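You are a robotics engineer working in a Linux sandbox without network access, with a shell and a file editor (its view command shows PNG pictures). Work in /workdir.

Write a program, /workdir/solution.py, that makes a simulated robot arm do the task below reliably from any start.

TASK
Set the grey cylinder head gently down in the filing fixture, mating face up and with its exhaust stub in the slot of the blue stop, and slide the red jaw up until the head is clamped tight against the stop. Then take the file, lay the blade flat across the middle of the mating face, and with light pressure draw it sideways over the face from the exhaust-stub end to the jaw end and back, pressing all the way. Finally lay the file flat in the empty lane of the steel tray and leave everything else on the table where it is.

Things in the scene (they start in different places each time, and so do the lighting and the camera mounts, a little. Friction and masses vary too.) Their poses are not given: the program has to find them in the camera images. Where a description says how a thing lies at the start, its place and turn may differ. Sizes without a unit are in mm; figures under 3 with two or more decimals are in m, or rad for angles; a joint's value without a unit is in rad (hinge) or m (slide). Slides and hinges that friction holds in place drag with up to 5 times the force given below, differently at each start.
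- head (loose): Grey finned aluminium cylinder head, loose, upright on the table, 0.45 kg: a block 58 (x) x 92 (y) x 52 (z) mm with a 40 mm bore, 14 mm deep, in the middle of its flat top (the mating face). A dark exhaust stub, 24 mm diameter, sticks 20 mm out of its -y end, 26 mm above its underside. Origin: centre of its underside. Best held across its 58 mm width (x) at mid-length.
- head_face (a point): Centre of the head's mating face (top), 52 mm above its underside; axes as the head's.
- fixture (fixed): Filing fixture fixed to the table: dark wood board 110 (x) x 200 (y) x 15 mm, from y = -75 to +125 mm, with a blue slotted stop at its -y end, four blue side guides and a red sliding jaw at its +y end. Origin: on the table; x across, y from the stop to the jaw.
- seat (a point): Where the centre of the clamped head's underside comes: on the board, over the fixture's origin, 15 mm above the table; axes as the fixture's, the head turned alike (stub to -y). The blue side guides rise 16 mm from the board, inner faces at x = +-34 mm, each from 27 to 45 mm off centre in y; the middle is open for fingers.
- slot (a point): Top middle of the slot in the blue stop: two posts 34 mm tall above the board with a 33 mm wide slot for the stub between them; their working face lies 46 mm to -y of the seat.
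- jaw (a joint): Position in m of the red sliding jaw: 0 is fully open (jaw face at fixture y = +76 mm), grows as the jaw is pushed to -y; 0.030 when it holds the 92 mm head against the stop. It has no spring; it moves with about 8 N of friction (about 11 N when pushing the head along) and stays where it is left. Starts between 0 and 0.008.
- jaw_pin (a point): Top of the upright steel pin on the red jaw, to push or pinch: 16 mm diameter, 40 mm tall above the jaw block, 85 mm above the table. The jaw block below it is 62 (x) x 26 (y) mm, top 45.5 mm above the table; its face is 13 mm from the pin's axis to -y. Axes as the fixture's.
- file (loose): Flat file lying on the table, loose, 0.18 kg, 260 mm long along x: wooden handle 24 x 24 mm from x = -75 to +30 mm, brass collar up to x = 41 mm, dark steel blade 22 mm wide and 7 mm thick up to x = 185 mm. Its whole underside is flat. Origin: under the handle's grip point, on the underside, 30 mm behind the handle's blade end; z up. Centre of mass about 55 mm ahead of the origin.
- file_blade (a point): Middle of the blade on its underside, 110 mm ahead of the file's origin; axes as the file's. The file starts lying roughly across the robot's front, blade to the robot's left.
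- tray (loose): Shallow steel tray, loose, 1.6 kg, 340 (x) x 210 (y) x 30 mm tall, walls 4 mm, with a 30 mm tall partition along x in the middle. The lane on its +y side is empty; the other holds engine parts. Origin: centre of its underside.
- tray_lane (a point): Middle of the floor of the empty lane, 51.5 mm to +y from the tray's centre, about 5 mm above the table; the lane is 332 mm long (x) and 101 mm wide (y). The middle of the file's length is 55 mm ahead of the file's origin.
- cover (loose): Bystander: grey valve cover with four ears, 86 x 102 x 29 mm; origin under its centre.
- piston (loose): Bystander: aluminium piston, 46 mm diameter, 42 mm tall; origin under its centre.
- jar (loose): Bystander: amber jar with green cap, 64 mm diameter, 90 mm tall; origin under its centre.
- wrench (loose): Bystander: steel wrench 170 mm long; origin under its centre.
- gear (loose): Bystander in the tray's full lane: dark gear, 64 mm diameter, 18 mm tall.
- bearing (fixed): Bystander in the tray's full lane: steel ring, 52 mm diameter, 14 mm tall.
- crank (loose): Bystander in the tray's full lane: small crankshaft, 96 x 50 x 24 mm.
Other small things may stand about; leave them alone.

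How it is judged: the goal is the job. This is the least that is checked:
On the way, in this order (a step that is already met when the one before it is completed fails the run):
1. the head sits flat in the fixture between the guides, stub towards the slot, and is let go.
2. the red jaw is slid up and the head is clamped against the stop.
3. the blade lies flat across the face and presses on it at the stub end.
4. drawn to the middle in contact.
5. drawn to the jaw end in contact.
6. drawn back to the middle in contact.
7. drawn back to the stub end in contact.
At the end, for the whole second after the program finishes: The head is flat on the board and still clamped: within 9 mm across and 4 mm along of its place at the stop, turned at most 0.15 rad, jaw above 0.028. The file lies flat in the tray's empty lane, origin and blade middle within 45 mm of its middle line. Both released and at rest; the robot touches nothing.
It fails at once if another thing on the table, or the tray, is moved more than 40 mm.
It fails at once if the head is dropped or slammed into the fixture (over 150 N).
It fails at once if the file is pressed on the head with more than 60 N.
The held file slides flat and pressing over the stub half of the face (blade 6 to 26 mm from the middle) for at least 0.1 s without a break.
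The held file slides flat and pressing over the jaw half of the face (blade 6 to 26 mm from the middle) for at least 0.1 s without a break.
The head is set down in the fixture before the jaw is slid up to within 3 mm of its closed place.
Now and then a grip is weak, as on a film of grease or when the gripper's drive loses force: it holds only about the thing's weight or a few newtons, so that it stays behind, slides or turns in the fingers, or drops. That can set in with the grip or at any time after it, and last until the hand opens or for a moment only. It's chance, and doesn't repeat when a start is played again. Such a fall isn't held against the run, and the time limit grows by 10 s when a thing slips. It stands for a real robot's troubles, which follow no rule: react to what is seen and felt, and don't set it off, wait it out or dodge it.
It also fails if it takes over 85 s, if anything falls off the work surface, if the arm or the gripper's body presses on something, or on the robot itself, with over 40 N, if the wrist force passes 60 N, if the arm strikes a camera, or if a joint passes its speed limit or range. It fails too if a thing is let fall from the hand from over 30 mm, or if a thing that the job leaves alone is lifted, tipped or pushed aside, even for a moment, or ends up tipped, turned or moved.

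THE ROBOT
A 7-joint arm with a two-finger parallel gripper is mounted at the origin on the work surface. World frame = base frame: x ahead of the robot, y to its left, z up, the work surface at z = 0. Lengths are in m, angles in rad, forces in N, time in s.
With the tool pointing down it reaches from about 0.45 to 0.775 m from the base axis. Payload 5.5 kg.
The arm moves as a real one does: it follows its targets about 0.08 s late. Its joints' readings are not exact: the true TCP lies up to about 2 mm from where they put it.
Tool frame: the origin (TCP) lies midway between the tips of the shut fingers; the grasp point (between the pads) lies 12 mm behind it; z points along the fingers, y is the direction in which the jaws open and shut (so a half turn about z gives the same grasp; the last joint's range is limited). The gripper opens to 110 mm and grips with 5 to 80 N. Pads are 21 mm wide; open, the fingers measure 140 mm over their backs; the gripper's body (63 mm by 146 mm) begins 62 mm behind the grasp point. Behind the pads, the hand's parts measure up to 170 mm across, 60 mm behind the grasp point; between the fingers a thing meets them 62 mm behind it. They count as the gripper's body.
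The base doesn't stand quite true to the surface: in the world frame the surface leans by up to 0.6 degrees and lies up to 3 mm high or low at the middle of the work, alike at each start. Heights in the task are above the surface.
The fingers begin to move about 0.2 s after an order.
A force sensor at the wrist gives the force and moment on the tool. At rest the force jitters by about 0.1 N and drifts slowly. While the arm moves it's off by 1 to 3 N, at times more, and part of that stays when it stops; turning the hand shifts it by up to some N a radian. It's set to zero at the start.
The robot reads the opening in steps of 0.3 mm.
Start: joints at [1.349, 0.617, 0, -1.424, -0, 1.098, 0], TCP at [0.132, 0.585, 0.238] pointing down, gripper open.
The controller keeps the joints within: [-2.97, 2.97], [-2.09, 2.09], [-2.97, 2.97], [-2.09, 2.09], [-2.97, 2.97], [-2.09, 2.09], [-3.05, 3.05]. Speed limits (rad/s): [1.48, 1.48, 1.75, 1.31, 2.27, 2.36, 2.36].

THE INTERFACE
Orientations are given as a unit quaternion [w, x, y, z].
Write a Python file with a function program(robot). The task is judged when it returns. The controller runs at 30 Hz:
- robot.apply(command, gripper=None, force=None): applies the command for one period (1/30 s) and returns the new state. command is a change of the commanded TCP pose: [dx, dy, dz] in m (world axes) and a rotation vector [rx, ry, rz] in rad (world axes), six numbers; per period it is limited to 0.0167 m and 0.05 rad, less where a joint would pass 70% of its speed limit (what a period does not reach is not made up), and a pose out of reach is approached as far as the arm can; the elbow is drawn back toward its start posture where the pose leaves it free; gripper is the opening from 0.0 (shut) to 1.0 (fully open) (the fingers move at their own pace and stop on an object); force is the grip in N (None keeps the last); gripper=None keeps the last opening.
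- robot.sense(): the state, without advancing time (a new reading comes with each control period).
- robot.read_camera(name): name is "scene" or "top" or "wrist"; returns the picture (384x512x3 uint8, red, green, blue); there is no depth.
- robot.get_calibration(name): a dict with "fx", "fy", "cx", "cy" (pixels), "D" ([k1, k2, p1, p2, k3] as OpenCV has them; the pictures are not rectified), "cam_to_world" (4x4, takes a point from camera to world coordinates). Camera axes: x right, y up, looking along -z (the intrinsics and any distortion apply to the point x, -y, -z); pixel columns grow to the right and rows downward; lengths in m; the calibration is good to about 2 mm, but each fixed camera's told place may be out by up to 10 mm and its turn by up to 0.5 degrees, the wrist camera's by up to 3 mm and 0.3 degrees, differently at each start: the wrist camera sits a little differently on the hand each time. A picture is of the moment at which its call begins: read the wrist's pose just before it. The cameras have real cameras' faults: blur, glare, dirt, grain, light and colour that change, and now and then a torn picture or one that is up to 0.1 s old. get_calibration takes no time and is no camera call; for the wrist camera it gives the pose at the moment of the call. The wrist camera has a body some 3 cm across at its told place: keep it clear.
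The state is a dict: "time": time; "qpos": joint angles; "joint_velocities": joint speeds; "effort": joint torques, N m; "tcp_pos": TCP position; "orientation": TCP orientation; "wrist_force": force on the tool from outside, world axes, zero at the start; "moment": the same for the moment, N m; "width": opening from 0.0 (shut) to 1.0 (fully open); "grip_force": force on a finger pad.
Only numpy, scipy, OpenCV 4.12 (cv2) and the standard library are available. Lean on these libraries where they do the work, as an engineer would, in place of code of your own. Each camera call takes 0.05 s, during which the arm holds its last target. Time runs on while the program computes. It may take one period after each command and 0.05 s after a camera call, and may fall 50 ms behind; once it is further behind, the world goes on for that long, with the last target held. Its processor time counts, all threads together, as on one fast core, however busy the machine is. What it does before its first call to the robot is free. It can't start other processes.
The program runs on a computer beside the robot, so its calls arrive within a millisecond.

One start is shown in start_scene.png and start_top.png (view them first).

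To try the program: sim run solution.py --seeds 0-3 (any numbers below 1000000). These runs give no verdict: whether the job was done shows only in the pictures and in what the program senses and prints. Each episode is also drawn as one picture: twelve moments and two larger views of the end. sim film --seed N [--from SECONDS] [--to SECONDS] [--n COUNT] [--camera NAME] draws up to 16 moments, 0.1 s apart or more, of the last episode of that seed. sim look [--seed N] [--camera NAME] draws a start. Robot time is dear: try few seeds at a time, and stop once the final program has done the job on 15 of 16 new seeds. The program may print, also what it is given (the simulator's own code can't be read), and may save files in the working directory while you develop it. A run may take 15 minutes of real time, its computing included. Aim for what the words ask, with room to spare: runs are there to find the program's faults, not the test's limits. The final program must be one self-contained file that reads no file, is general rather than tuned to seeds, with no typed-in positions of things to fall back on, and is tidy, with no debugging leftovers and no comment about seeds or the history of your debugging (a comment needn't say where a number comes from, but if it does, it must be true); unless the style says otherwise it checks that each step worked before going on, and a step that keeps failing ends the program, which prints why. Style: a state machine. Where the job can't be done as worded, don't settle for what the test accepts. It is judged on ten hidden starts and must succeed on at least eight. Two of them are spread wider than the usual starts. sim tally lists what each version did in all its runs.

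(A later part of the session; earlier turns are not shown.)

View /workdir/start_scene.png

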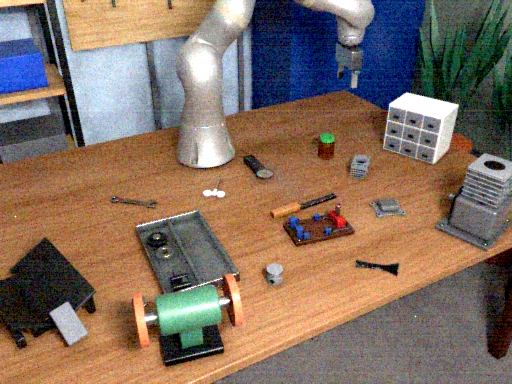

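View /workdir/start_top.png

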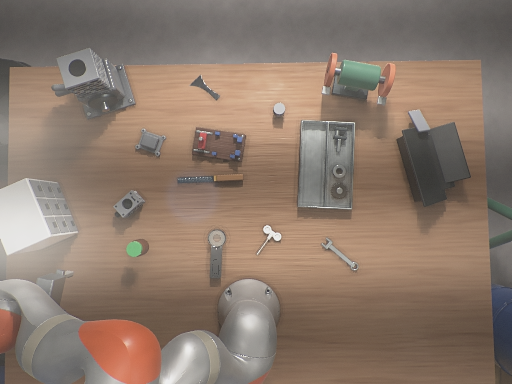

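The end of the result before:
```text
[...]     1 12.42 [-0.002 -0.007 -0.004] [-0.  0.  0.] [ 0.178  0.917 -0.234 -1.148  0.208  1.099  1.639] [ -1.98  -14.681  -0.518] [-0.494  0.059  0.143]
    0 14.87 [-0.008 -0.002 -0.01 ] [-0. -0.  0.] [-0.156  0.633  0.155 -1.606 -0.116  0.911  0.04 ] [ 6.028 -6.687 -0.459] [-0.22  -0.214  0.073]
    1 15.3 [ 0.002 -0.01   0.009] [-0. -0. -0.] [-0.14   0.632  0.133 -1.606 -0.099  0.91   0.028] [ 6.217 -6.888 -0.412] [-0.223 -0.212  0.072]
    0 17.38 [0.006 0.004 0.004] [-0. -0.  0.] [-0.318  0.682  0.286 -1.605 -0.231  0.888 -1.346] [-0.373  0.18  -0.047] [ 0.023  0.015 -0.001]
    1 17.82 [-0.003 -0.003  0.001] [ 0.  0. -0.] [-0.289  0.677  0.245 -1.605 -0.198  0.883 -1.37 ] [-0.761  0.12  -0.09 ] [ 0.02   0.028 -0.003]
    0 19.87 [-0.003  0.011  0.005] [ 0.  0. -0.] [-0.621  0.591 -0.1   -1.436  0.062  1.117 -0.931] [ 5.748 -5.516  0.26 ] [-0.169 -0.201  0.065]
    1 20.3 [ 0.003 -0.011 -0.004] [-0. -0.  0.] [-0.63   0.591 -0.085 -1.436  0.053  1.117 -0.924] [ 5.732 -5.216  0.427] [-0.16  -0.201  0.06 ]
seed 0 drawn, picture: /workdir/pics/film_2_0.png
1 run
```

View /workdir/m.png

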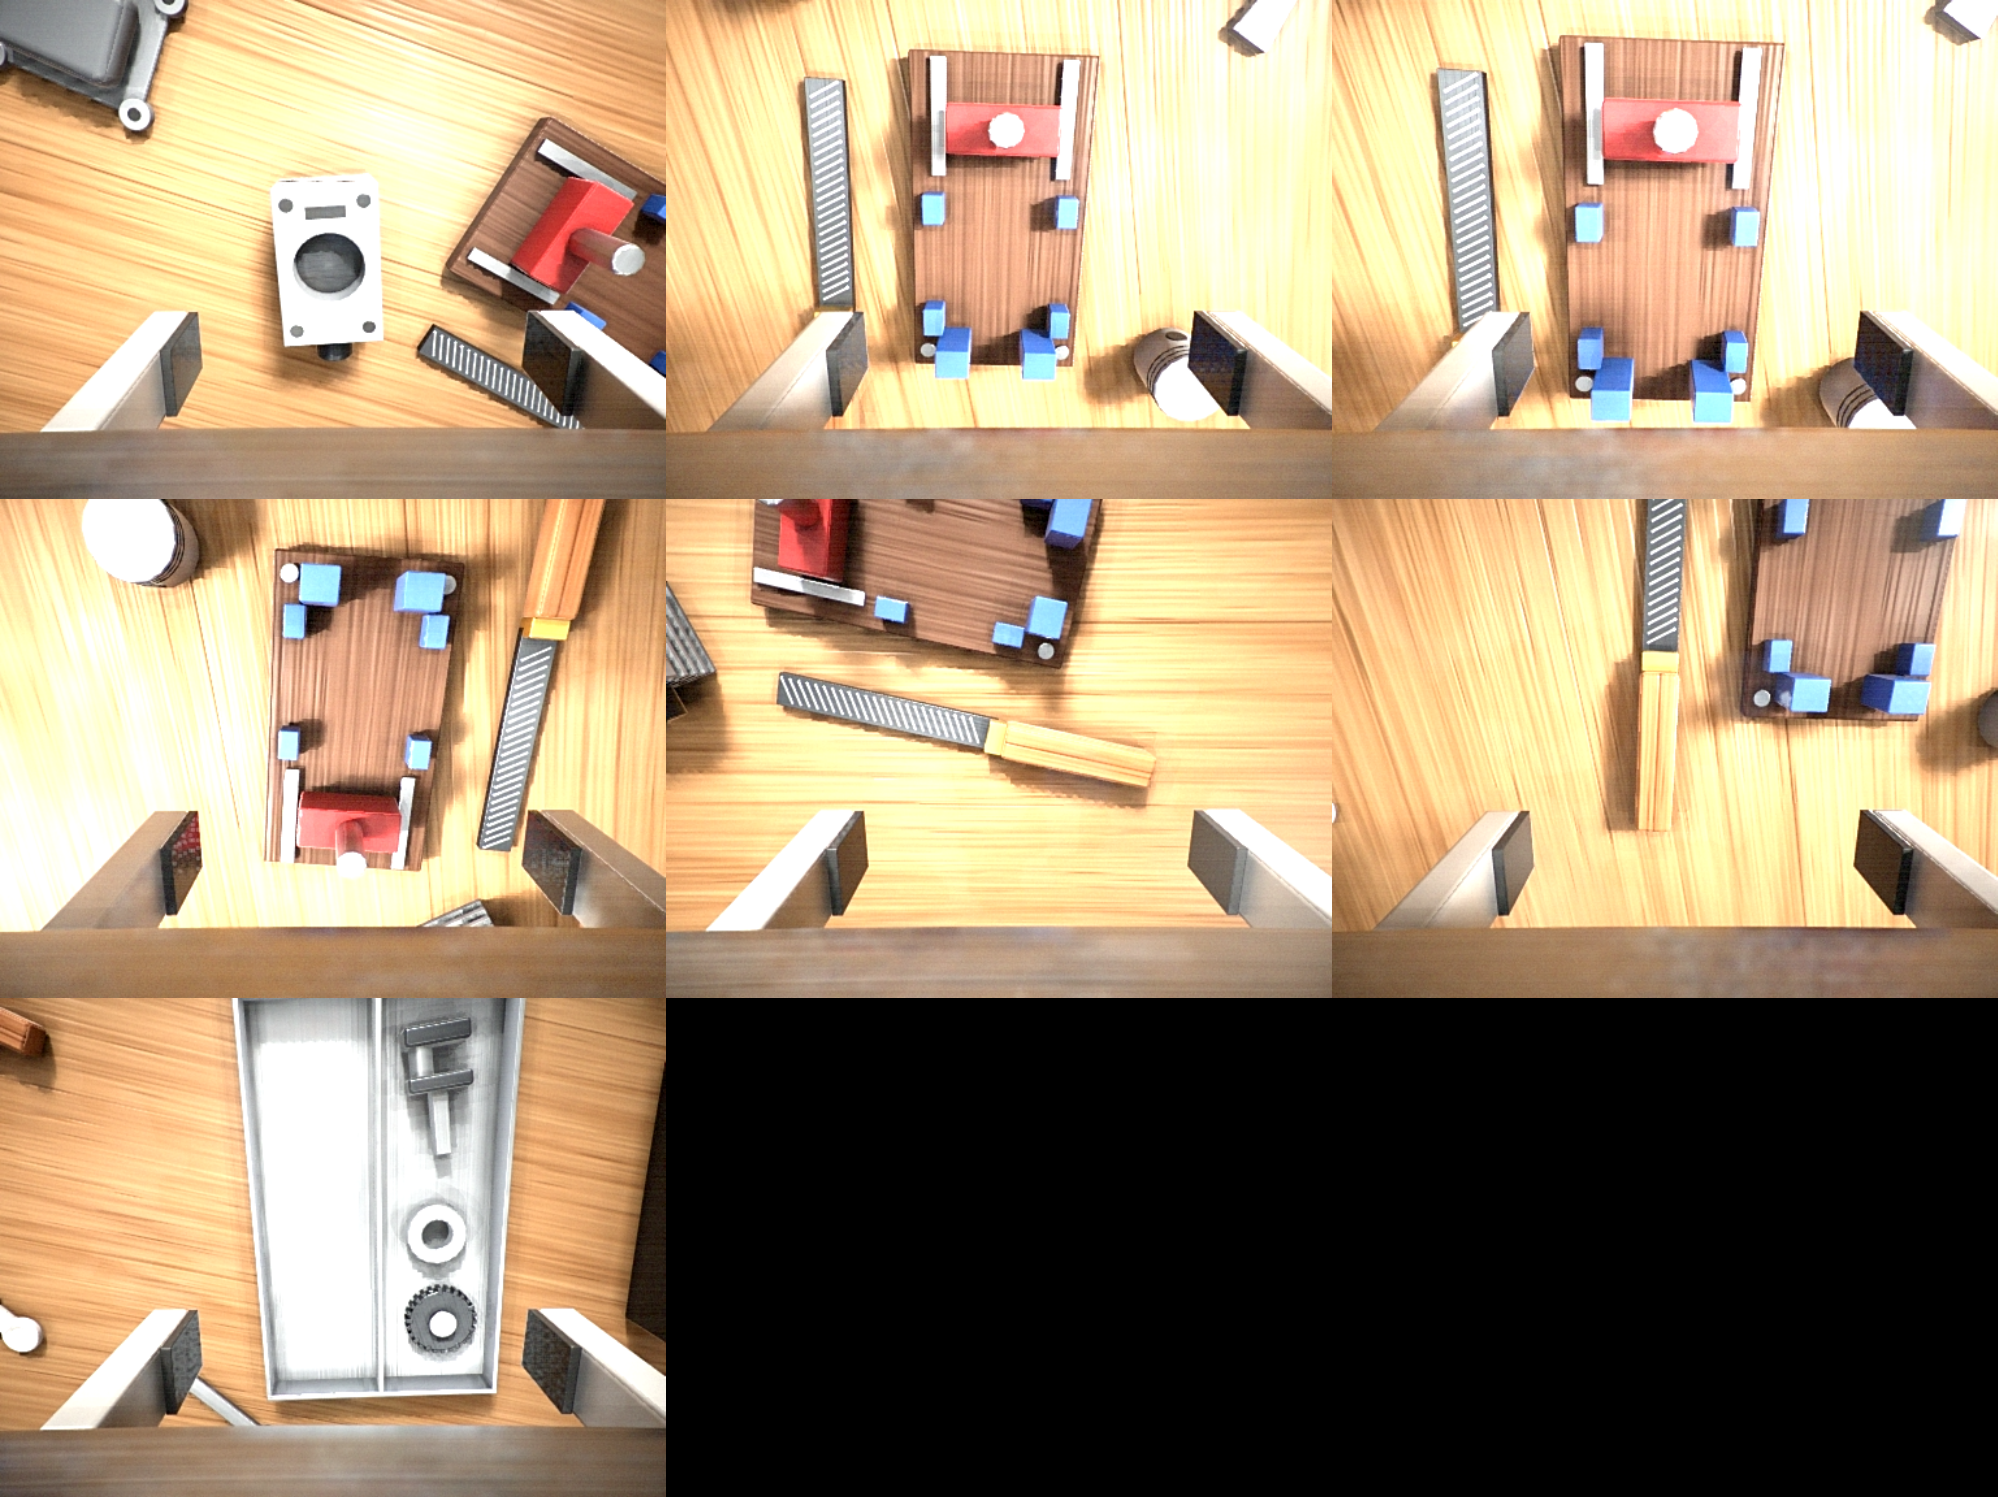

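```bash
cd /workdir; cat > rect.py <<'E'
import cv2,numpy as np,pickle
s,l=pickle.load(open('d/probe.pkl','rb'))
def proj(c,P):
    T=c['cam_to_world']; q=(P-T[:3,3])@T[:3,:3]*[1,-1,-1]
    x=q[...,:2]/q[...,2:]; x=x*(1+c['D'][0]*(x**2).sum(-1,keepdims=True))
    return (x*[c['fx'],c['fy']]+[c['cx'],c['cy']]).astype('f4')
def rect(k,x,y,yaw,z,w=80,h=140,r=4):
    u,v=np.meshgrid(np.arange(-w,w,1/r)*1e-3,-np.arange(-h,h,1/r)*1e-3)
    P=np.stack([x+u*np.cos(yaw)-v*np.sin(yaw),y+u*np.sin(yaw)+v*np.cos(yaw),u*0+z],-1)
    im=cv2.remap(s[k][2][...,::-1].copy(),proj(s[k][1],P),None,cv2.INTER_CUBIC)
    for a in range(-w,w,10):
        for b in range(-h,h,10): cv2.circle(im,((a+w)*r,(h-b)*r),2 if a and b else 3,(0,160,0),-1)
    return im
cv2.imwrite('m.png',np.hstack([rect(2,.6805,-.001,-.19,.031,60),rect(2,.6805,-.001,-.19,.049,60),rect(3,.6805,-.001,-.19,.049,60),rect(0,.64,.215,.33-np.pi/2,.052,50)]))
E
python3 rect.py
```

View /workdir/m.png

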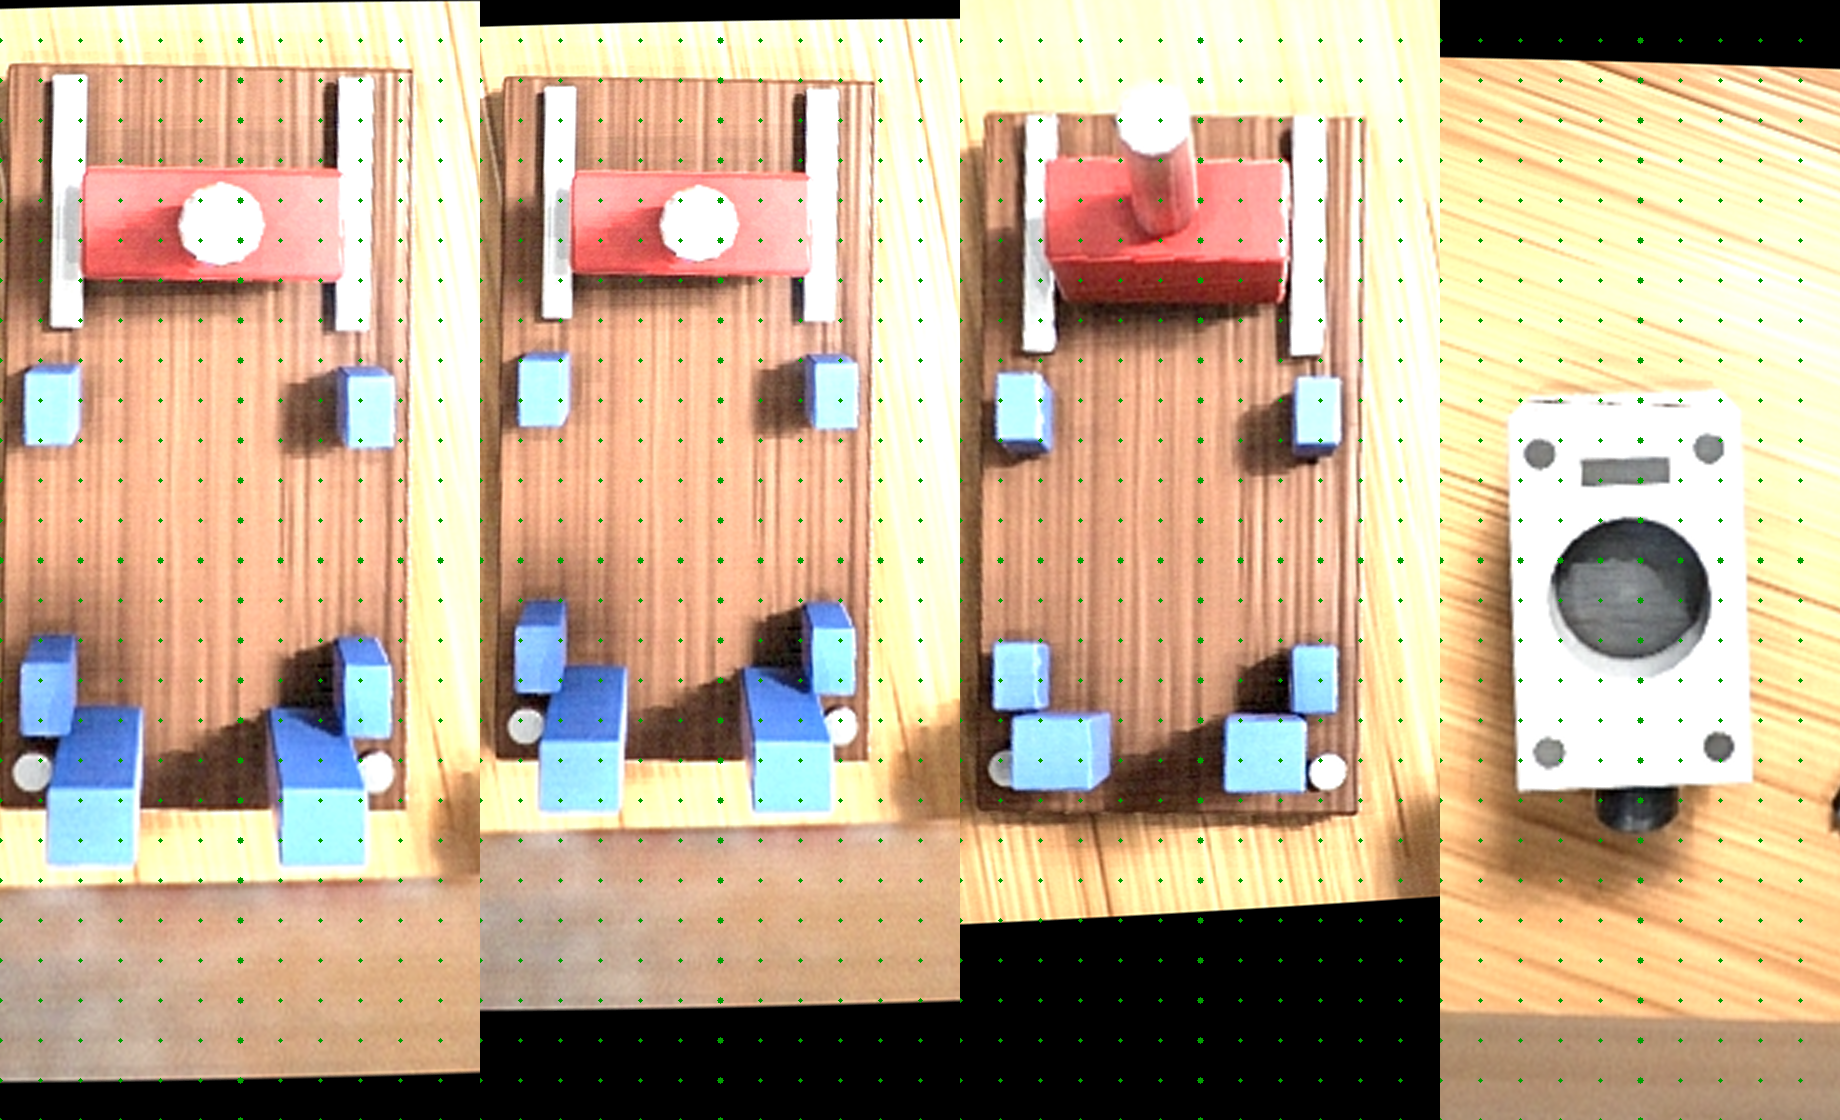

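```bash
cd /workdir; cat > part1.py <<'E'
"""Clamp a cylinder head in a filing fixture, draw-file its mating face and stow the file.

The top camera finds everything roughly, the wrist camera fits each thing's outline, and all
contacts are made under force guard. The job is a state machine (class Job): each state does one
step, checks it and names the next state. Poses are 4x4 matrices; units are m, rad, N and s.
"""
from collections import Counter, namedtuple
from itertools import product

import cv2
import numpy as np
from scipy.optimize import least_squares
from scipy.spatial.transform import Rotation

cv2.setNumThreads(1)
MM = 1e-3
PERIOD = 1 / 30


# ---------------------------------------------------------------------------------- geometry

def pose(x=0.0, y=0.0, z=0.0, yaw=0.0):
    return rigid([x, y, z, 0.0, 0.0, yaw])


def rigid(shift_and_rotvec):
    matrix = np.eye(4)
    matrix[:3, 3] = shift_and_rotvec[:3]
    matrix[:3, :3] = Rotation.from_rotvec(shift_and_rotvec[3:]).as_matrix()
    return matrix


def transform(matrix, points):
    return np.asarray(points) @ matrix[:3, :3].T + matrix[:3, 3]


def relative(frame, matrix):
    return np.linalg.solve(frame, matrix)


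def yaw_of(matrix):
    return np.arctan2(matrix[1, 0], matrix[0, 0])


def tilt_of(matrix):
    return np.arccos(np.clip(matrix[2, 2], -1, 1))


def levelled(matrix):
    return pose(*matrix[:3, 3], yaw_of(matrix))


def at_height(matrix, z):
    return pose(*matrix[:2, 3], z, yaw_of(matrix))


def wrap(angle):
    return (angle + np.pi) % (2 * np.pi) - np.pi


# ------------------------------------------------------------------- models of things (in mm)

def box(xs, ys, zs=(0,)):
    return np.array(list(product(xs, ys, zs)), float) * MM


def disc(x, y, radius, z=0):
    angle = np.linspace(0, 2 * np.pi, 20, endpoint=False)
    return np.c_[x + radius * np.cos(angle), y + radius * np.sin(angle), np.full(20, z)] * MM


# Picture channels: log brightness, orange against grey or blue, and red against wood.
LIGHT, WARM, RED = range(3)
CHANNEL_NOISE = (0.06, 0.015, 0.02)

# patterns: per channel, (convex shape, value) pairs that paint the thing as seen from above at
# `height`. outlines: (convex solid, channel, +1 if the channel is higher inside, else -1).
Model = namedtuple("Model", "name height patterns outlines")

BORE = disc(0, 0, 20, 52)
PORT = box((-11, 11), (28, 35), (52,))
BOLT_HOLES = [disc(x, y, 3.7, 52) for x in (-21, 21) for y in (-37.5, 37.5)]
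STUB = box((-12, 12), (-66, -46))
BLOCK = box((-29, 29), (-46, 46), (0, 52))
HEAD = Model(
    "head", 52 * MM,
    {WARM: [(box((-47, 47), (-72, 64)), 1), (BLOCK, 0), (STUB, 0)],
     LIGHT: [(BLOCK, 1)] + [(mark, 0) for mark in [BORE, PORT, STUB] + BOLT_HOLES]},
    [(BLOCK, WARM, -1)] + [(mark, LIGHT, -1) for mark in [BORE, PORT] + BOLT_HOLES])

GUIDES = [box((34 * i, 46 * i), (27 * j, 45 * j), (15, 31)) for i in (-1, 1) for j in (-1, 1)]
POSTS = [box((16.5 * i, 36.5 * i), (-64, -46), (15, 49)) for i in (-1, 1)]
BOARD = box((-55, 55), (-75, 125))
FIXTURE = Model(
    "fixture", 35 * MM,
    {WARM: [(box((-55, 55), (-75, 54)), 1)] + [(part, 0) for part in GUIDES + POSTS],
     RED: [(box((-55, 55), (20, 125)), 0), (box((-31, 31), (72, 98)), 1)],
     LIGHT: [(box((-70, 70), (-90, 140)), 1), (BOARD, 0)]},
    [(part, WARM, -1) for part in GUIDES + POSTS])
JAW = Model("jaw", 45.5 * MM, {}, [(box((-31, 31), (0, 26), (15, 45.5)), RED, 1)])

BLADE = box((41, 185), (-11, 11), (0, 7))
HANDLE = box((-75, 41), (-12, 12), (0, 24))
FILE = Model(
    "file", 10 * MM,
    {WARM: [(box((-85, 200), (-26, 26)), 0), (HANDLE, 0.4), (BLADE, -1)],
     LIGHT: [(box((10, 200), (-26, 26)), 1), (BLADE, 0)]},
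    [(BLADE, WARM, -1), (BLADE, LIGHT, -1), (HANDLE, WARM, 1)])

TRAY_BODY = box((-170, 170), (-105, 105), (0, 30))
TRAY = Model("tray", 30 * MM,
             {WARM: [(box((-195, 195), (-130, 130)), 1), (TRAY_BODY, 0)]},
             [(TRAY_BODY, WARM, -1)])


# ------------------------------------------------------------------------------------ vision

class View:
    """One calibrated picture; `hidden` lists convex solids (world points) that block the view."""

    def __init__(self, picture, calibration, hidden=(), last_row=None):
        self.to_camera = np.diag([1.0, -1, -1, 1]) @ np.linalg.inv(calibration["cam_to_world"])
        self.intrinsics = np.array([[calibration["fx"], 0, calibration["cx"]],
                                    [0, calibration["fy"], calibration["cy"]], [0, 0, 1]])
        self.distortion = np.asarray(calibration["D"], float)
        r, g, b = cv2.split(cv2.GaussianBlur(picture.astype(np.float32), (0, 0), 0.7))
        total = r + g + b + 30
        self.channels = [np.log(total), (r - b) / total, (r - 2 * g + b) / total]
        self.clear = np.ones(r.shape, np.uint8)
        if last_row is not None:
            self.clear[last_row:] = 0
        for solid in hidden:
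            cv2.fillConvexPoly(self.clear, cv2.convexHull(self.project(solid).astype(np.int32)), 0)

    def project(self, points):
        local = transform(self.to_camera, points).reshape(-1, 3)
        pixels, _ = cv2.projectPoints(local, np.zeros(3), np.zeros(3), self.intrinsics,
                                      self.distortion)
        return pixels.reshape(np.shape(points)[:-1] + (2,))

    def sample(self, channel, pixels):
        return cv2.remap(self.channels[channel], pixels.astype(np.float32), None,
                         cv2.INTER_LINEAR, borderMode=cv2.BORDER_REPLICATE)

    def shows(self, pixels):
        return cv2.remap(self.clear, pixels.astype(np.float32), None, cv2.INTER_NEAREST) > 0

    def brightness(self, frame, shape):
        """Log brightness on a grid over the bounding rectangle of a flat shape."""
        low, high = shape.min(0), shape.max(0)
        x, y = np.meshgrid(np.linspace(low[0], high[0], 40), np.linspace(low[1], high[1], 12))
        points = transform(frame, np.dstack([x, y, np.full_like(x, high[2])]))
        return self.sample(LIGHT, self.project(points))

    def search(self, model, centre, reach, cell, yaws, base=0.0):
        """Best match of the model's patterns within `reach` (x, y) of `centre`: (pose, score)."""
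        corners = np.vstack([shape[:, :2] for layer in model.patterns.values()
                             for shape, _ in layer])
        middle = (corners.min(0) + corners.max(0)) / 2
        half = int(np.linalg.norm(corners - middle, axis=1).max() / cell) + 1
        nx, ny = (np.asarray(reach) / cell).astype(int) + half
        x, y = np.meshgrid(centre[0] + cell * np.arange(-nx, nx + 1),
                           centre[1] + cell * np.arange(-ny, ny + 1))
        pixels = self.project(np.dstack([x, y, np.full_like(x, base + model.height)]))
        seen = self.shows(pixels)
        if not seen.any():
            return pose(*centre[:2], base), 0.0
        layers = []
        for channel, layer in model.patterns.items():
            plan = self.sample(channel, pixels)
            plan = np.where(seen, plan - np.median(plan[seen]), 0).astype(np.float32)
            layers.append((plan, CHANNEL_NOISE[channel], paint(layer, middle, half, cell)))
        best = (-1.0, None)
        for yaw in yaws:
            turn = cv2.getRotationMatrix2D((half, half), -np.degrees(yaw), 1)
            scores = sum(correlate(plan, cv2.warpAffine(pattern, turn, pattern.shape[:2]), noise)
                         for plan, noise, pattern in layers) / len(layers)
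            _, score, _, (i, j) = cv2.minMaxLoc(scores)
            if score > best[0]:
                best = (score, pose(x[0, i + half], y[j + half, 0], base, yaw))
        return best[1] @ pose(*-middle), best[0]

    def fit(self, model, guess, spread, ranges=(7, 4, 2, 2)):
        """Pull the model's outlines onto the picture's edges: (pose, share of edges found).

        `spread` is how far the guess may be out: shift and rotation vector in its own axes.
        `ranges` is how many pixels to look to either side of an outline in each round.
        """
        spread, change = np.asarray(spread, float), np.zeros(6)
        for pixel_range in ranges:
            current = guess @ rigid(change * spread)
            points, normals, edges, weights = map(np.concatenate, zip(
                *(self.edges(current, *outline, pixel_range) for outline in model.outlines)))
            if len(points) < 12:
                return guess, 0.0

            def misses(values):
                placed = transform(guess @ rigid(values * spread), points)
                return ((self.project(placed) - edges) * normals).sum(1)

            change = least_squares(lambda values: np.r_[misses(values) * weights, values], change,
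                                   loss="cauchy", f_scale=pixel_range / 3, max_nfev=6).x
        return guess @ rigid(change * spread), np.mean((abs(misses(change)) < 1) & (weights > 0.4))

    def edges(self, frame, solid, channel, sign, pixel_range):
        """Points on a solid's outline, their outward normals, the edge near each, its strength."""
        corners = self.project(transform(frame, solid))
        ring = cv2.convexHull(corners.astype(np.float32), returnPoints=False).ravel()
        points, normals = [], []
        for a, b in zip(ring, np.roll(ring, -1)):
            side = corners[b] - corners[a]
            length = np.linalg.norm(side) + 1e-9
            count = int(np.clip(length / 4, 1, 30))
            share = (np.arange(count)[:, None] + 0.5) / count
            points.append(solid[a] + share * (solid[b] - solid[a]))
            normals.append(np.tile([side[1] / length, -side[0] / length], (count, 1)))
        points, normals = np.vstack(points), np.vstack(normals)
        pixels = self.project(transform(frame, points))
        steps = np.arange(-pixel_range - 2, pixel_range + 2.1, 0.5)
        lines = pixels[:, None] + steps[:, None] * normals[:, None]
        profile = self.sample(channel, lines)
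        slope = sign * (profile[:, :-4] - profile[:, 4:]) / CHANNEL_NOISE[channel]
        steps = steps[2:-2]
        peak = 2 + np.argmax((slope * np.exp(-0.5 * (steps / pixel_range) ** 2))[:, 2:-2], axis=1)
        before, top, after = (slope[np.arange(len(peak)), peak + k] for k in (-1, 0, 1))
        bend = np.maximum(2 * top - before - after, 1e-6)
        offset = steps[peak] + 0.5 * np.clip(0.5 * (after - before) / bend, -1, 1)
        keep = self.shows(lines).all(1)
        return (points[keep], normals[keep], (pixels + offset[:, None] * normals)[keep],
                np.clip(top / 3, 0, 1)[keep])


def paint(layer, middle, half, cell):
    """A pattern as a two-plane image: its values, and the mask of where they apply."""
    fine, size = 4, 2 * half + 1
    image = np.zeros((size * fine, size * fine, 2), np.float32)
    for shape, value in layer:
        corners = ((shape[:, :2] - middle) / cell + half + 0.5) * fine
        cv2.fillConvexPoly(image, cv2.convexHull(corners.astype(np.int32)), (value, 1))
    return cv2.resize(image, (size, size), interpolation=cv2.INTER_AREA)


def correlate(plan, pattern, noise):
    """Masked normalised correlation, damped where the picture varies by no more than noise."""
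    values, mask = cv2.split(pattern)
    area = mask.sum()
    values = values - mask * values.sum() / area
    mean, square, match = (cv2.matchTemplate(image, kernel / area, cv2.TM_CCORR) for image, kernel
                           in ((plan, mask), (plan * plan, mask), (plan, values)))
    return match / np.sqrt((np.maximum(square - mean * mean, 0) + noise ** 2)
                           * (values ** 2).sum() / area)


def all_round(count):
    return np.linspace(-np.pi, np.pi, count, endpoint=False)


E
cat > t_top.py <<'E'
from part1 import *
import pickle,glob,time
cal=pickle.load(open(glob.glob('d/p_*')[0],'rb'))['top'][0]
def draw(im,v,m,T,k=1):
    for s,_,_ in m.outlines: cv2.polylines(im,[cv2.convexHull(((v.project(transform(T,s))+.5)*k).astype('i4'))],True,(0,255,0),1)
if __name__=='__main__':
  out=[]
  for i in range(60):
    im=cv2.imread(f'tops/{i}.png'); v=View(im[...,::-1],cal); r=[]; big=cv2.resize(im,None,fx=2,fy=2)
    for m,cell,y in ((FIXTURE,.006,all_round(36)),(HEAD,.005,all_round(24)),(FILE,.006,all_round(60)),(TRAY,.01,all_round(60)[:30])):
        t=time.process_time()
        T,s=v.search(m,(.55,0),(.3,.6),cell,y)
        T,q=v.fit(m,T,[.01,.01,0,0,0,.1],(3,2,2))
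        r.append(f'{s:.2f} {q:.2f} ({T[0,3]:.2f},{T[1,3]:5.2f},{yaw_of(T):5.2f}) {time.process_time()-t:.2f}s'); draw(big,v,m,T,2)
    print(i,' | '.join(r)); out.append(cv2.resize(big[160:500,200:860],None,fx=.6,fy=.6,interpolation=cv2.INTER_AREA))
  cv2.imwrite('m.png',np.vstack([np.hstack(out[i:i+5]) for i in range(0,60,5)]))
E
OMP_NUM_THREADS=1 python3 t_top.py
```

```text
0 0.68 0.94 (0.68, 0.00,-0.19) 0.11s | 0.90 0.99 (0.64, 0.22,-1.21) 0.10s | 0.69 0.35 (0.80, 0.06, 0.90) 0.11s | 0.99 0.99 (0.47,-0.41,-2.90) 0.03s
1 0.73 0.94 (0.70, 0.02, 0.19) 0.10s | 0.88 0.89 (0.56, 0.25, 1.80) 0.08s | 0.75 0.85 (0.53, 0.00, 1.79) 0.10s | 1.00 0.94 (0.64,-0.29,-0.10) 0.03s
2 0.68 0.97 (0.59,-0.03,-0.18) 0.10s | 0.86 0.99 (0.64, 0.30, 1.39) 0.08s | 0.79 0.63 (0.52, 0.09,-2.08) 0.11s | 0.99 0.66 (0.59,-0.33,-3.02) 0.03s
3 0.65 0.94 (0.69,-0.12, 0.01) 0.10s | 0.89 0.96 (0.46, 0.33,-0.97) 0.09s | 0.73 0.53 (0.49, 0.24,-1.67) 0.11s | 1.00 1.00 (0.56,-0.35,-0.31) 0.03s
4 0.71 0.94 (0.60, 0.09,-0.19) 0.10s | 0.86 0.93 (0.39, 0.42, 0.79) 0.08s | 0.74 0.50 (0.41, 0.15,-1.49) 0.10s | 1.00 0.90 (0.57,-0.24,-2.60) 0.03s
5 0.67 0.89 (0.68, 0.02,-0.08) 0.09s | 0.84 0.92 (0.59, 0.27, 2.32) 0.08s | 0.74 0.33 (0.82, 0.08, 0.84) 0.11s | 0.96 0.97 (0.55,-0.28,-2.99) 0.03s
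6 0.57 0.94 (0.68,-0.05,-0.07) 0.09s | 0.83 0.87 (0.48, 0.34, 0.13) 0.08s | 0.82 0.74 (0.41,-0.13, 1.23) 0.11s | 1.00 1.00 (0.62,-0.27,-3.07) 0.03s
7 0.71 0.94 (0.60,-0.09,-0.14) 0.10s | 0.91 0.97 (0.57, 0.14,-0.66) 0.09s | 0.83 0.61 (0.48, 0.09,-1.62) 0.12s | 1.00 1.00 (0.50,-0.47,-2.96) 0.03s
8 0.60 0.94 (0.64, 0.09, 0.09) 0.10s | 0.88 0.98 (0.54, 0.36,-1.95) 0.09s | 0.82 0.73 (0.48,-0.17, 1.26) 0.11s | 0.95 0.87 (0.52,-0.44,-0.05) 0.03s
9 0.64 0.89 (0.66, 0.05, 0.13) 0.11s | 0.87 0.96 (0.45, 0.40, 0.83) 0.09s | 0.77 0.65 (0.57, 0.10,-1.76) 0.11s | 0.97 0.70 (0.49,-0.42,-3.05) 0.03s
10 0.66 0.94 (0.72,-0.02,-0.17) 0.10s | 0.86 0.95 (0.58, 0.43, 1.92) 0.09s | 0.80 0.60 (0.56, 0.30,-1.48) 0.12s | 0.99 0.97 (0.54,-0.25,-0.38) 0.03s
11 0.69 0.94 (0.54,-0.12,-0.19) 0.10s | 0.87 0.93 (0.58, 0.14,-2.72) 0.09s | 0.76 0.52 (0.46, 0.05,-1.86) 0.11s | 0.99 0.92 (0.44,-0.38,-2.82) 0.03s
12 0.72 0.94 (0.71,-0.06,-0.14) 0.10s | 0.88 0.96 (0.43, 0.43,-2.95) 0.08s | 0.70 0.33 (0.82, 0.07, 0.91) 0.11s | 1.01 0.96 (0.54,-0.37,-3.04) 0.03s
13 0.58 0.92 (0.68,-0.06,-0.09) 0.10s | 0.88 0.98 (0.51, 0.26, 0.50) 0.08s | 0.80 0.61 (0.56, 0.00,-2.09) 0.10s | 0.93 0.86 (0.57,-0.40,-3.04) 0.03s
14 0.62 0.94 (0.70,-0.00, 0.12) 0.09s | 0.90 0.99 (0.53, 0.22,-1.91) 0.08s | 0.65 0.55 (0.39, 0.20,-1.08) 0.10s | 0.96 1.00 (0.61,-0.38,-0.43) 0.03s
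15 0.77 0.92 (0.60, 0.06,-0.20) 0.10s | 0.88 0.93 (0.51, 0.26, 2.09) 0.08s | 0.77 0.61 (0.52, 0.11,-1.93) 0.10s | 0.98 0.99 (0.58,-0.32,-2.76) 0.03s
16 0.59 0.94 (0.65,-0.11,-0.05) 0.10s | 0.82 0.93 (0.46, 0.37, 1.57) 0.08s | 0.75 0.63 (0.57, 0.07,-1.96) 0.11s | 0.98 1.00 (0.50,-0.36,-3.08) 0.02s
17 0.59 0.97 (0.66,-0.06,-0.07) 0.10s | 0.90 0.98 (0.52, 0.37,-0.65) 0.08s | 0.83 0.65 (0.52, 0.21,-1.70) 0.11s | 1.00 1.00 (0.64,-0.36,-0.20) 0.03s
18 0.66 0.92 (0.68, 0.03,-0.19) 0.10s | 0.88 0.97 (0.52, 0.26,-1.71) 0.09s | 0.68 0.32 (0.81, 0.02, 0.80) 0.11s | 0.97 0.99 (0.59,-0.31,-3.06) 0.03s
19 0.67 0.94 (0.61,-0.03,-0.18) 0.10s | 0.90 0.95 (0.57, 0.33,-0.22) 0.08s | 0.81 0.68 (0.51, 0.26,-1.86) 0.10s | 0.98 0.97 (0.46,-0.31,-2.87) 0.03s
20 0.63 0.94 (0.72,-0.07, 0.01) 0.09s | 0.90 0.97 (0.46, 0.17,-1.59) 0.08s | 0.78 0.58 (0.61, 0.22,-1.82) 0.10s | 1.00 1.00 (0.46,-0.38,-0.31) 0.03s
21 0.70 0.94 (0.64,-0.03,-0.15) 0.10s | 0.83 0.95 (0.55, 0.27, 2.97) 0.08s | 0.89 0.68 (0.52, 0.04,-1.79) 0.11s | 1.00 0.69 (0.52,-0.38,-3.08) 0.03s
22 0.63 0.94 (0.69,-0.10, 0.07) 0.10s | 0.91 0.95 (0.57, 0.35,-0.52) 0.09s | 0.81 0.60 (0.42, 0.08,-1.38) 0.10s | 1.00 0.97 (0.51,-0.38,-3.04) 0.03s
23 0.70 0.94 (0.58, 0.11,-0.18) 0.10s | 0.90 0.96 (0.55, 0.39,-0.85) 0.08s | 0.77 0.60 (0.44, 0.18,-1.41) 0.11s | 0.97 0.73 (0.48,-0.32,-0.07) 0.03s
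24 0.65 0.97 (0.69,-0.01,-0.02) 0.10s | 0.85 0.97 (0.42, 0.36, 2.41) 0.09s | 0.75 0.55 (0.47, 0.24,-1.16) 0.11s | 0.98 0.90 (0.55,-0.43,-3.02) 0.03s
25 0.66 0.92 (0.70,-0.15,-0.03) 0.09s | 0.87 0.98 (0.49, 0.28, 0.85) 0.09s | 0.73 0.35 (0.82, 0.08, 0.85) 0.11s | 0.98 0.66 (0.55,-0.46,-2.91) 0.03s
26 0.64 0.92 (0.68,-0.00, 0.06) 0.10s | 0.83 0.93 (0.54, 0.41, 0.74) 0.09s | 0.73 0.38 (0.80, 0.03, 0.83) 0.11s | 0.99 0.65 (0.46,-0.44,-0.21) 0.03s
27 0.60 0.92 (0.63, 0.05,-0.09) 0.10s | 0.80 0.91 (0.60, 0.33,-3.12) 0.09s | 0.69 0.47 (0.44, 0.19,-1.48) 0.12s | 1.00 0.72 (0.51,-0.38,-2.80) 0.03s
28 0.64 0.94 (0.60,-0.03,-0.20) 0.10s | 0.80 0.93 (0.52, 0.31, 3.11) 0.09s | 0.81 0.61 (0.42, 0.23,-1.58) 0.11s | 0.98 0.96 (0.44,-0.43,-0.07) 0.03s
29 0.60 0.92 (0.68,-0.03,-0.07) 0.10s | 0.85 0.90 (0.57, 0.38,-0.40) 0.09s | 0.79 0.53 (0.48, 0.08,-1.87) 0.11s | 0.95 0.90 (0.54,-0.48,-0.04) 0.03s
30 0.62 0.94 (0.66, 0.07, 0.06) 0.10s | 0.90 0.98 (0.51, 0.27,-2.13) 0.09s | 0.73 0.34 (0.78, 0.06, 0.90) 0.11s | 0.95 0.97 (0.54,-0.46,-3.11) 0.03s
31 0.61 0.97 (0.66, 0.06,-0.04) 0.10s | 0.88 0.94 (0.36, 0.27, 2.09) 0.09s | 0.71 0.35 (0.78, 0.05, 0.81) 0.11s | 0.99 0.77 (0.51,-0.32,-0.10) 0.03s
32 0.62 0.94 (0.71,-0.06,-0.05) 0.10s | 0.81 0.89 (0.55, 0.32,-0.88) 0.09s | 0.73 0.79 (0.53, 0.03, 1.43) 0.12s | 0.98 1.00 (0.57,-0.29,-0.12) 0.03s
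33 0.71 0.94 (0.61,-0.09,-0.12) 0.11s | 0.85 0.94 (0.60, 0.30,-2.35) 0.08s | 0.78 0.60 (0.44, 0.22,-1.45) 0.12s | 0.98 0.96 (0.55,-0.40,-2.70) 0.03s
34 0.60 0.92 (0.69, 0.12, 0.04) 0.10s | 0.86 0.96 (0.51, 0.36,-1.98) 0.09s | 0.80 0.77 (0.45,-0.13, 1.56) 0.11s | 0.97 0.80 (0.54,-0.41,-0.16) 0.03s
35 0.71 0.94 (0.58,-0.10, 0.19) 0.10s | 0.90 0.98 (0.47, 0.21, 2.08) 0.09s | 0.74 0.35 (0.79, 0.05, 0.85) 0.11s | 1.01 0.97 (0.44,-0.33,-0.10) 0.03s
36 0.56 0.94 (0.70,-0.00,-0.06) 0.10s | 0.85 0.93 (0.52, 0.33,-1.10) 0.08s | 0.70 0.40 (0.81, 0.07, 0.82) 0.10s | 0.96 0.93 (0.64,-0.28,-2.74) 0.03s
37 0.64 0.92 (0.63, 0.08, 0.10) 0.10s | 0.84 0.98 (0.43, 0.24, 1.00) 0.09s | 0.74 0.90 (0.53, 0.03, 1.64) 0.12s | 1.00 1.00 (0.45,-0.44,-0.40) 0.03s
38 0.53 0.86 (0.72,-0.05, 0.02) 0.10s | 0.85 0.96 (0.42, 0.24, 1.71) 0.09s | 0.76 0.60 (0.55, 0.05,-1.94) 0.12s | 0.96 1.00 (0.55,-0.42,-0.27) 0.03s
39 0.63 0.92 (0.65, 0.02,-0.07) 0.11s | 0.86 0.94 (0.47, 0.34, 0.65) 0.09s | 0.65 0.34 (0.80, 0.05, 0.92) 0.11s | 0.94 0.73 (0.50,-0.33,-0.09) 0.03s
40 0.72 0.94 (0.68,-0.09,-0.17) 0.10s | 0.86 0.94 (0.53, 0.25,-2.23) 0.09s | 0.85 0.90 (0.49,-0.02, 1.49) 0.11s | 0.97 1.00 (0.42,-0.29,-2.89) 0.03s
41 0.62 0.94 (0.73, 0.00, 0.13) 0.10s | 0.85 0.98 (0.58, 0.20,-1.91) 0.08s | 0.75 0.95 (0.58,-0.13, 1.48) 0.11s | 0.94 1.00 (0.49,-0.42,-3.10) 0.03s
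42 0.63 0.94 (0.70,-0.02, 0.05) 0.10s | 0.89 1.00 (0.45, 0.41, 0.87) 0.08s | 0.76 0.81 (0.53,-0.11, 1.13) 0.11s | 0.98 0.69 (0.58,-0.42,-0.20) 0.03s
43 0.62 0.94 (0.66,-0.07, 0.12) 0.10s | 0.88 0.96 (0.50, 0.21, 0.70) 0.09s | 0.80 0.87 (0.45,-0.09, 1.49) 0.11s | 1.00 0.99 (0.50,-0.37,-0.22) 0.03s
44 0.69 0.94 (0.65,-0.03, 0.21) 0.10s | 0.88 1.00 (0.50, 0.24, 1.36) 0.09s | 0.73 0.34 (0.79, 0.05, 0.91) 0.11s | 0.97 1.00 (0.54,-0.32,-0.15) 0.03s
45 0.61 0.94 (0.70, 0.02, 0.12) 0.10s | 0.85 0.95 (0.52, 0.28,-0.92) 0.10s | 0.82 0.82 (0.48,-0.05, 1.39) 0.11s | 0.99 1.00 (0.60,-0.40,-0.32) 0.03s
46 0.67 0.89 (0.58, 0.06, 0.06) 0.11s | 0.87 0.94 (0.42, 0.22,-0.12) 0.09s | 0.69 0.38 (0.82, 0.05, 0.85) 0.11s | 0.98 0.94 (0.46,-0.31, 3.12) 0.03s
47 0.66 0.94 (0.61,-0.06,-0.14) 0.10s | 0.90 0.92 (0.50, 0.33, 0.50) 0.09s | 0.83 0.60 (0.47, 0.19,-1.65) 0.11s | 1.01 1.00 (0.62,-0.35,-0.19) 0.03s
48 0.61 0.94 (0.70,-0.14, 0.05) 0.11s | 0.82 0.93 (0.59, 0.40, 3.13) 0.09s | 0.75 0.53 (0.54, 0.13,-1.81) 0.12s | 0.99 0.99 (0.50,-0.43,-2.89) 0.03s
49 0.68 0.92 (0.69, 0.07, 0.06) 0.10s | 0.87 0.98 (0.41, 0.36, 1.83) 0.09s | 0.73 0.39 (0.79, 0.04, 0.85) 0.11s | 1.00 1.00 (0.49,-0.25,-0.35) 0.03s
50 0.67 0.97 (0.66,-0.07, 0.19) 0.10s | 0.93 0.96 (0.46, 0.27,-0.57) 0.08s | 0.83 0.53 (0.60, 0.22,-1.90) 0.10s | 0.98 1.00 (0.57,-0.39,-0.16) 0.03s
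51 0.68 0.94 (0.62,-0.06,-0.14) 0.10s | 0.89 0.95 (0.57, 0.23, 0.02) 0.08s | 0.79 0.50 (0.40, 0.23,-1.31) 0.11s | 0.99 0.97 (0.57,-0.39,-0.18) 0.03s
52 0.65 0.92 (0.68, 0.04,-0.19) 0.10s | 0.89 0.98 (0.54, 0.25,-2.25) 0.09s | 0.83 0.79 (0.50,-0.00, 1.15) 0.11s | 0.99 1.00 (0.59,-0.23,-2.89) 0.03s
53 0.70 0.97 (0.69, 0.09, 0.19) 0.10s | 0.85 0.99 (0.51, 0.47, 0.71) 0.09s | 0.71 0.50 (0.52, 0.29,-1.46) 0.11s | 1.01 0.99 (0.58,-0.38,-0.21) 0.03s
54 0.68 0.92 (0.64, 0.08, 0.04) 0.10s | 0.88 0.95 (0.41, 0.38, 0.92) 0.09s | 0.79 0.81 (0.49,-0.12, 1.51) 0.11s | 1.00 1.00 (0.55,-0.41,-0.27) 0.03s
55 0.73 0.92 (0.71, 0.02,-0.12) 0.10s | 0.90 0.93 (0.50, 0.25, 0.33) 0.09s | 0.69 0.33 (0.81, 0.04, 0.85) 0.11s | 0.98 0.81 (0.62,-0.35,-0.23) 0.03s
56 0.67 0.92 (0.63, 0.07, 0.11) 0.10s | 0.88 0.96 (0.46, 0.25, 0.75) 0.09s | 0.67 0.30 (0.82, 0.08, 0.88) 0.11s | 0.93 0.99 (0.62,-0.23,-2.88) 0.03s
57 0.61 0.94 (0.57,-0.10,-0.06) 0.10s | 0.88 0.96 (0.56, 0.30,-2.07) 0.09s | 0.72 0.40 (0.80, 0.03, 0.85) 0.11s | 0.97 0.99 (0.51,-0.32,-3.11) 0.03s
58 0.74 0.89 (0.68, 0.02,-0.14) 0.10s | 0.88 0.90 (0.58, 0.33,-2.66) 0.08s | 0.73 0.66 (0.52, 0.23,-1.39) 0.11s | 1.00 1.00 (0.45,-0.29,-2.81) 0.03s
59 0.57 0.94 (0.60, 0.04,-0.07) 0.10s | 0.89 0.98 (0.43, 0.30,-1.15) 0.09s | 0.73 0.38 (0.80, 0.06, 0.84) 0.11s | 0.98 1.00 (0.57,-0.30,-3.07) 0.03s
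```

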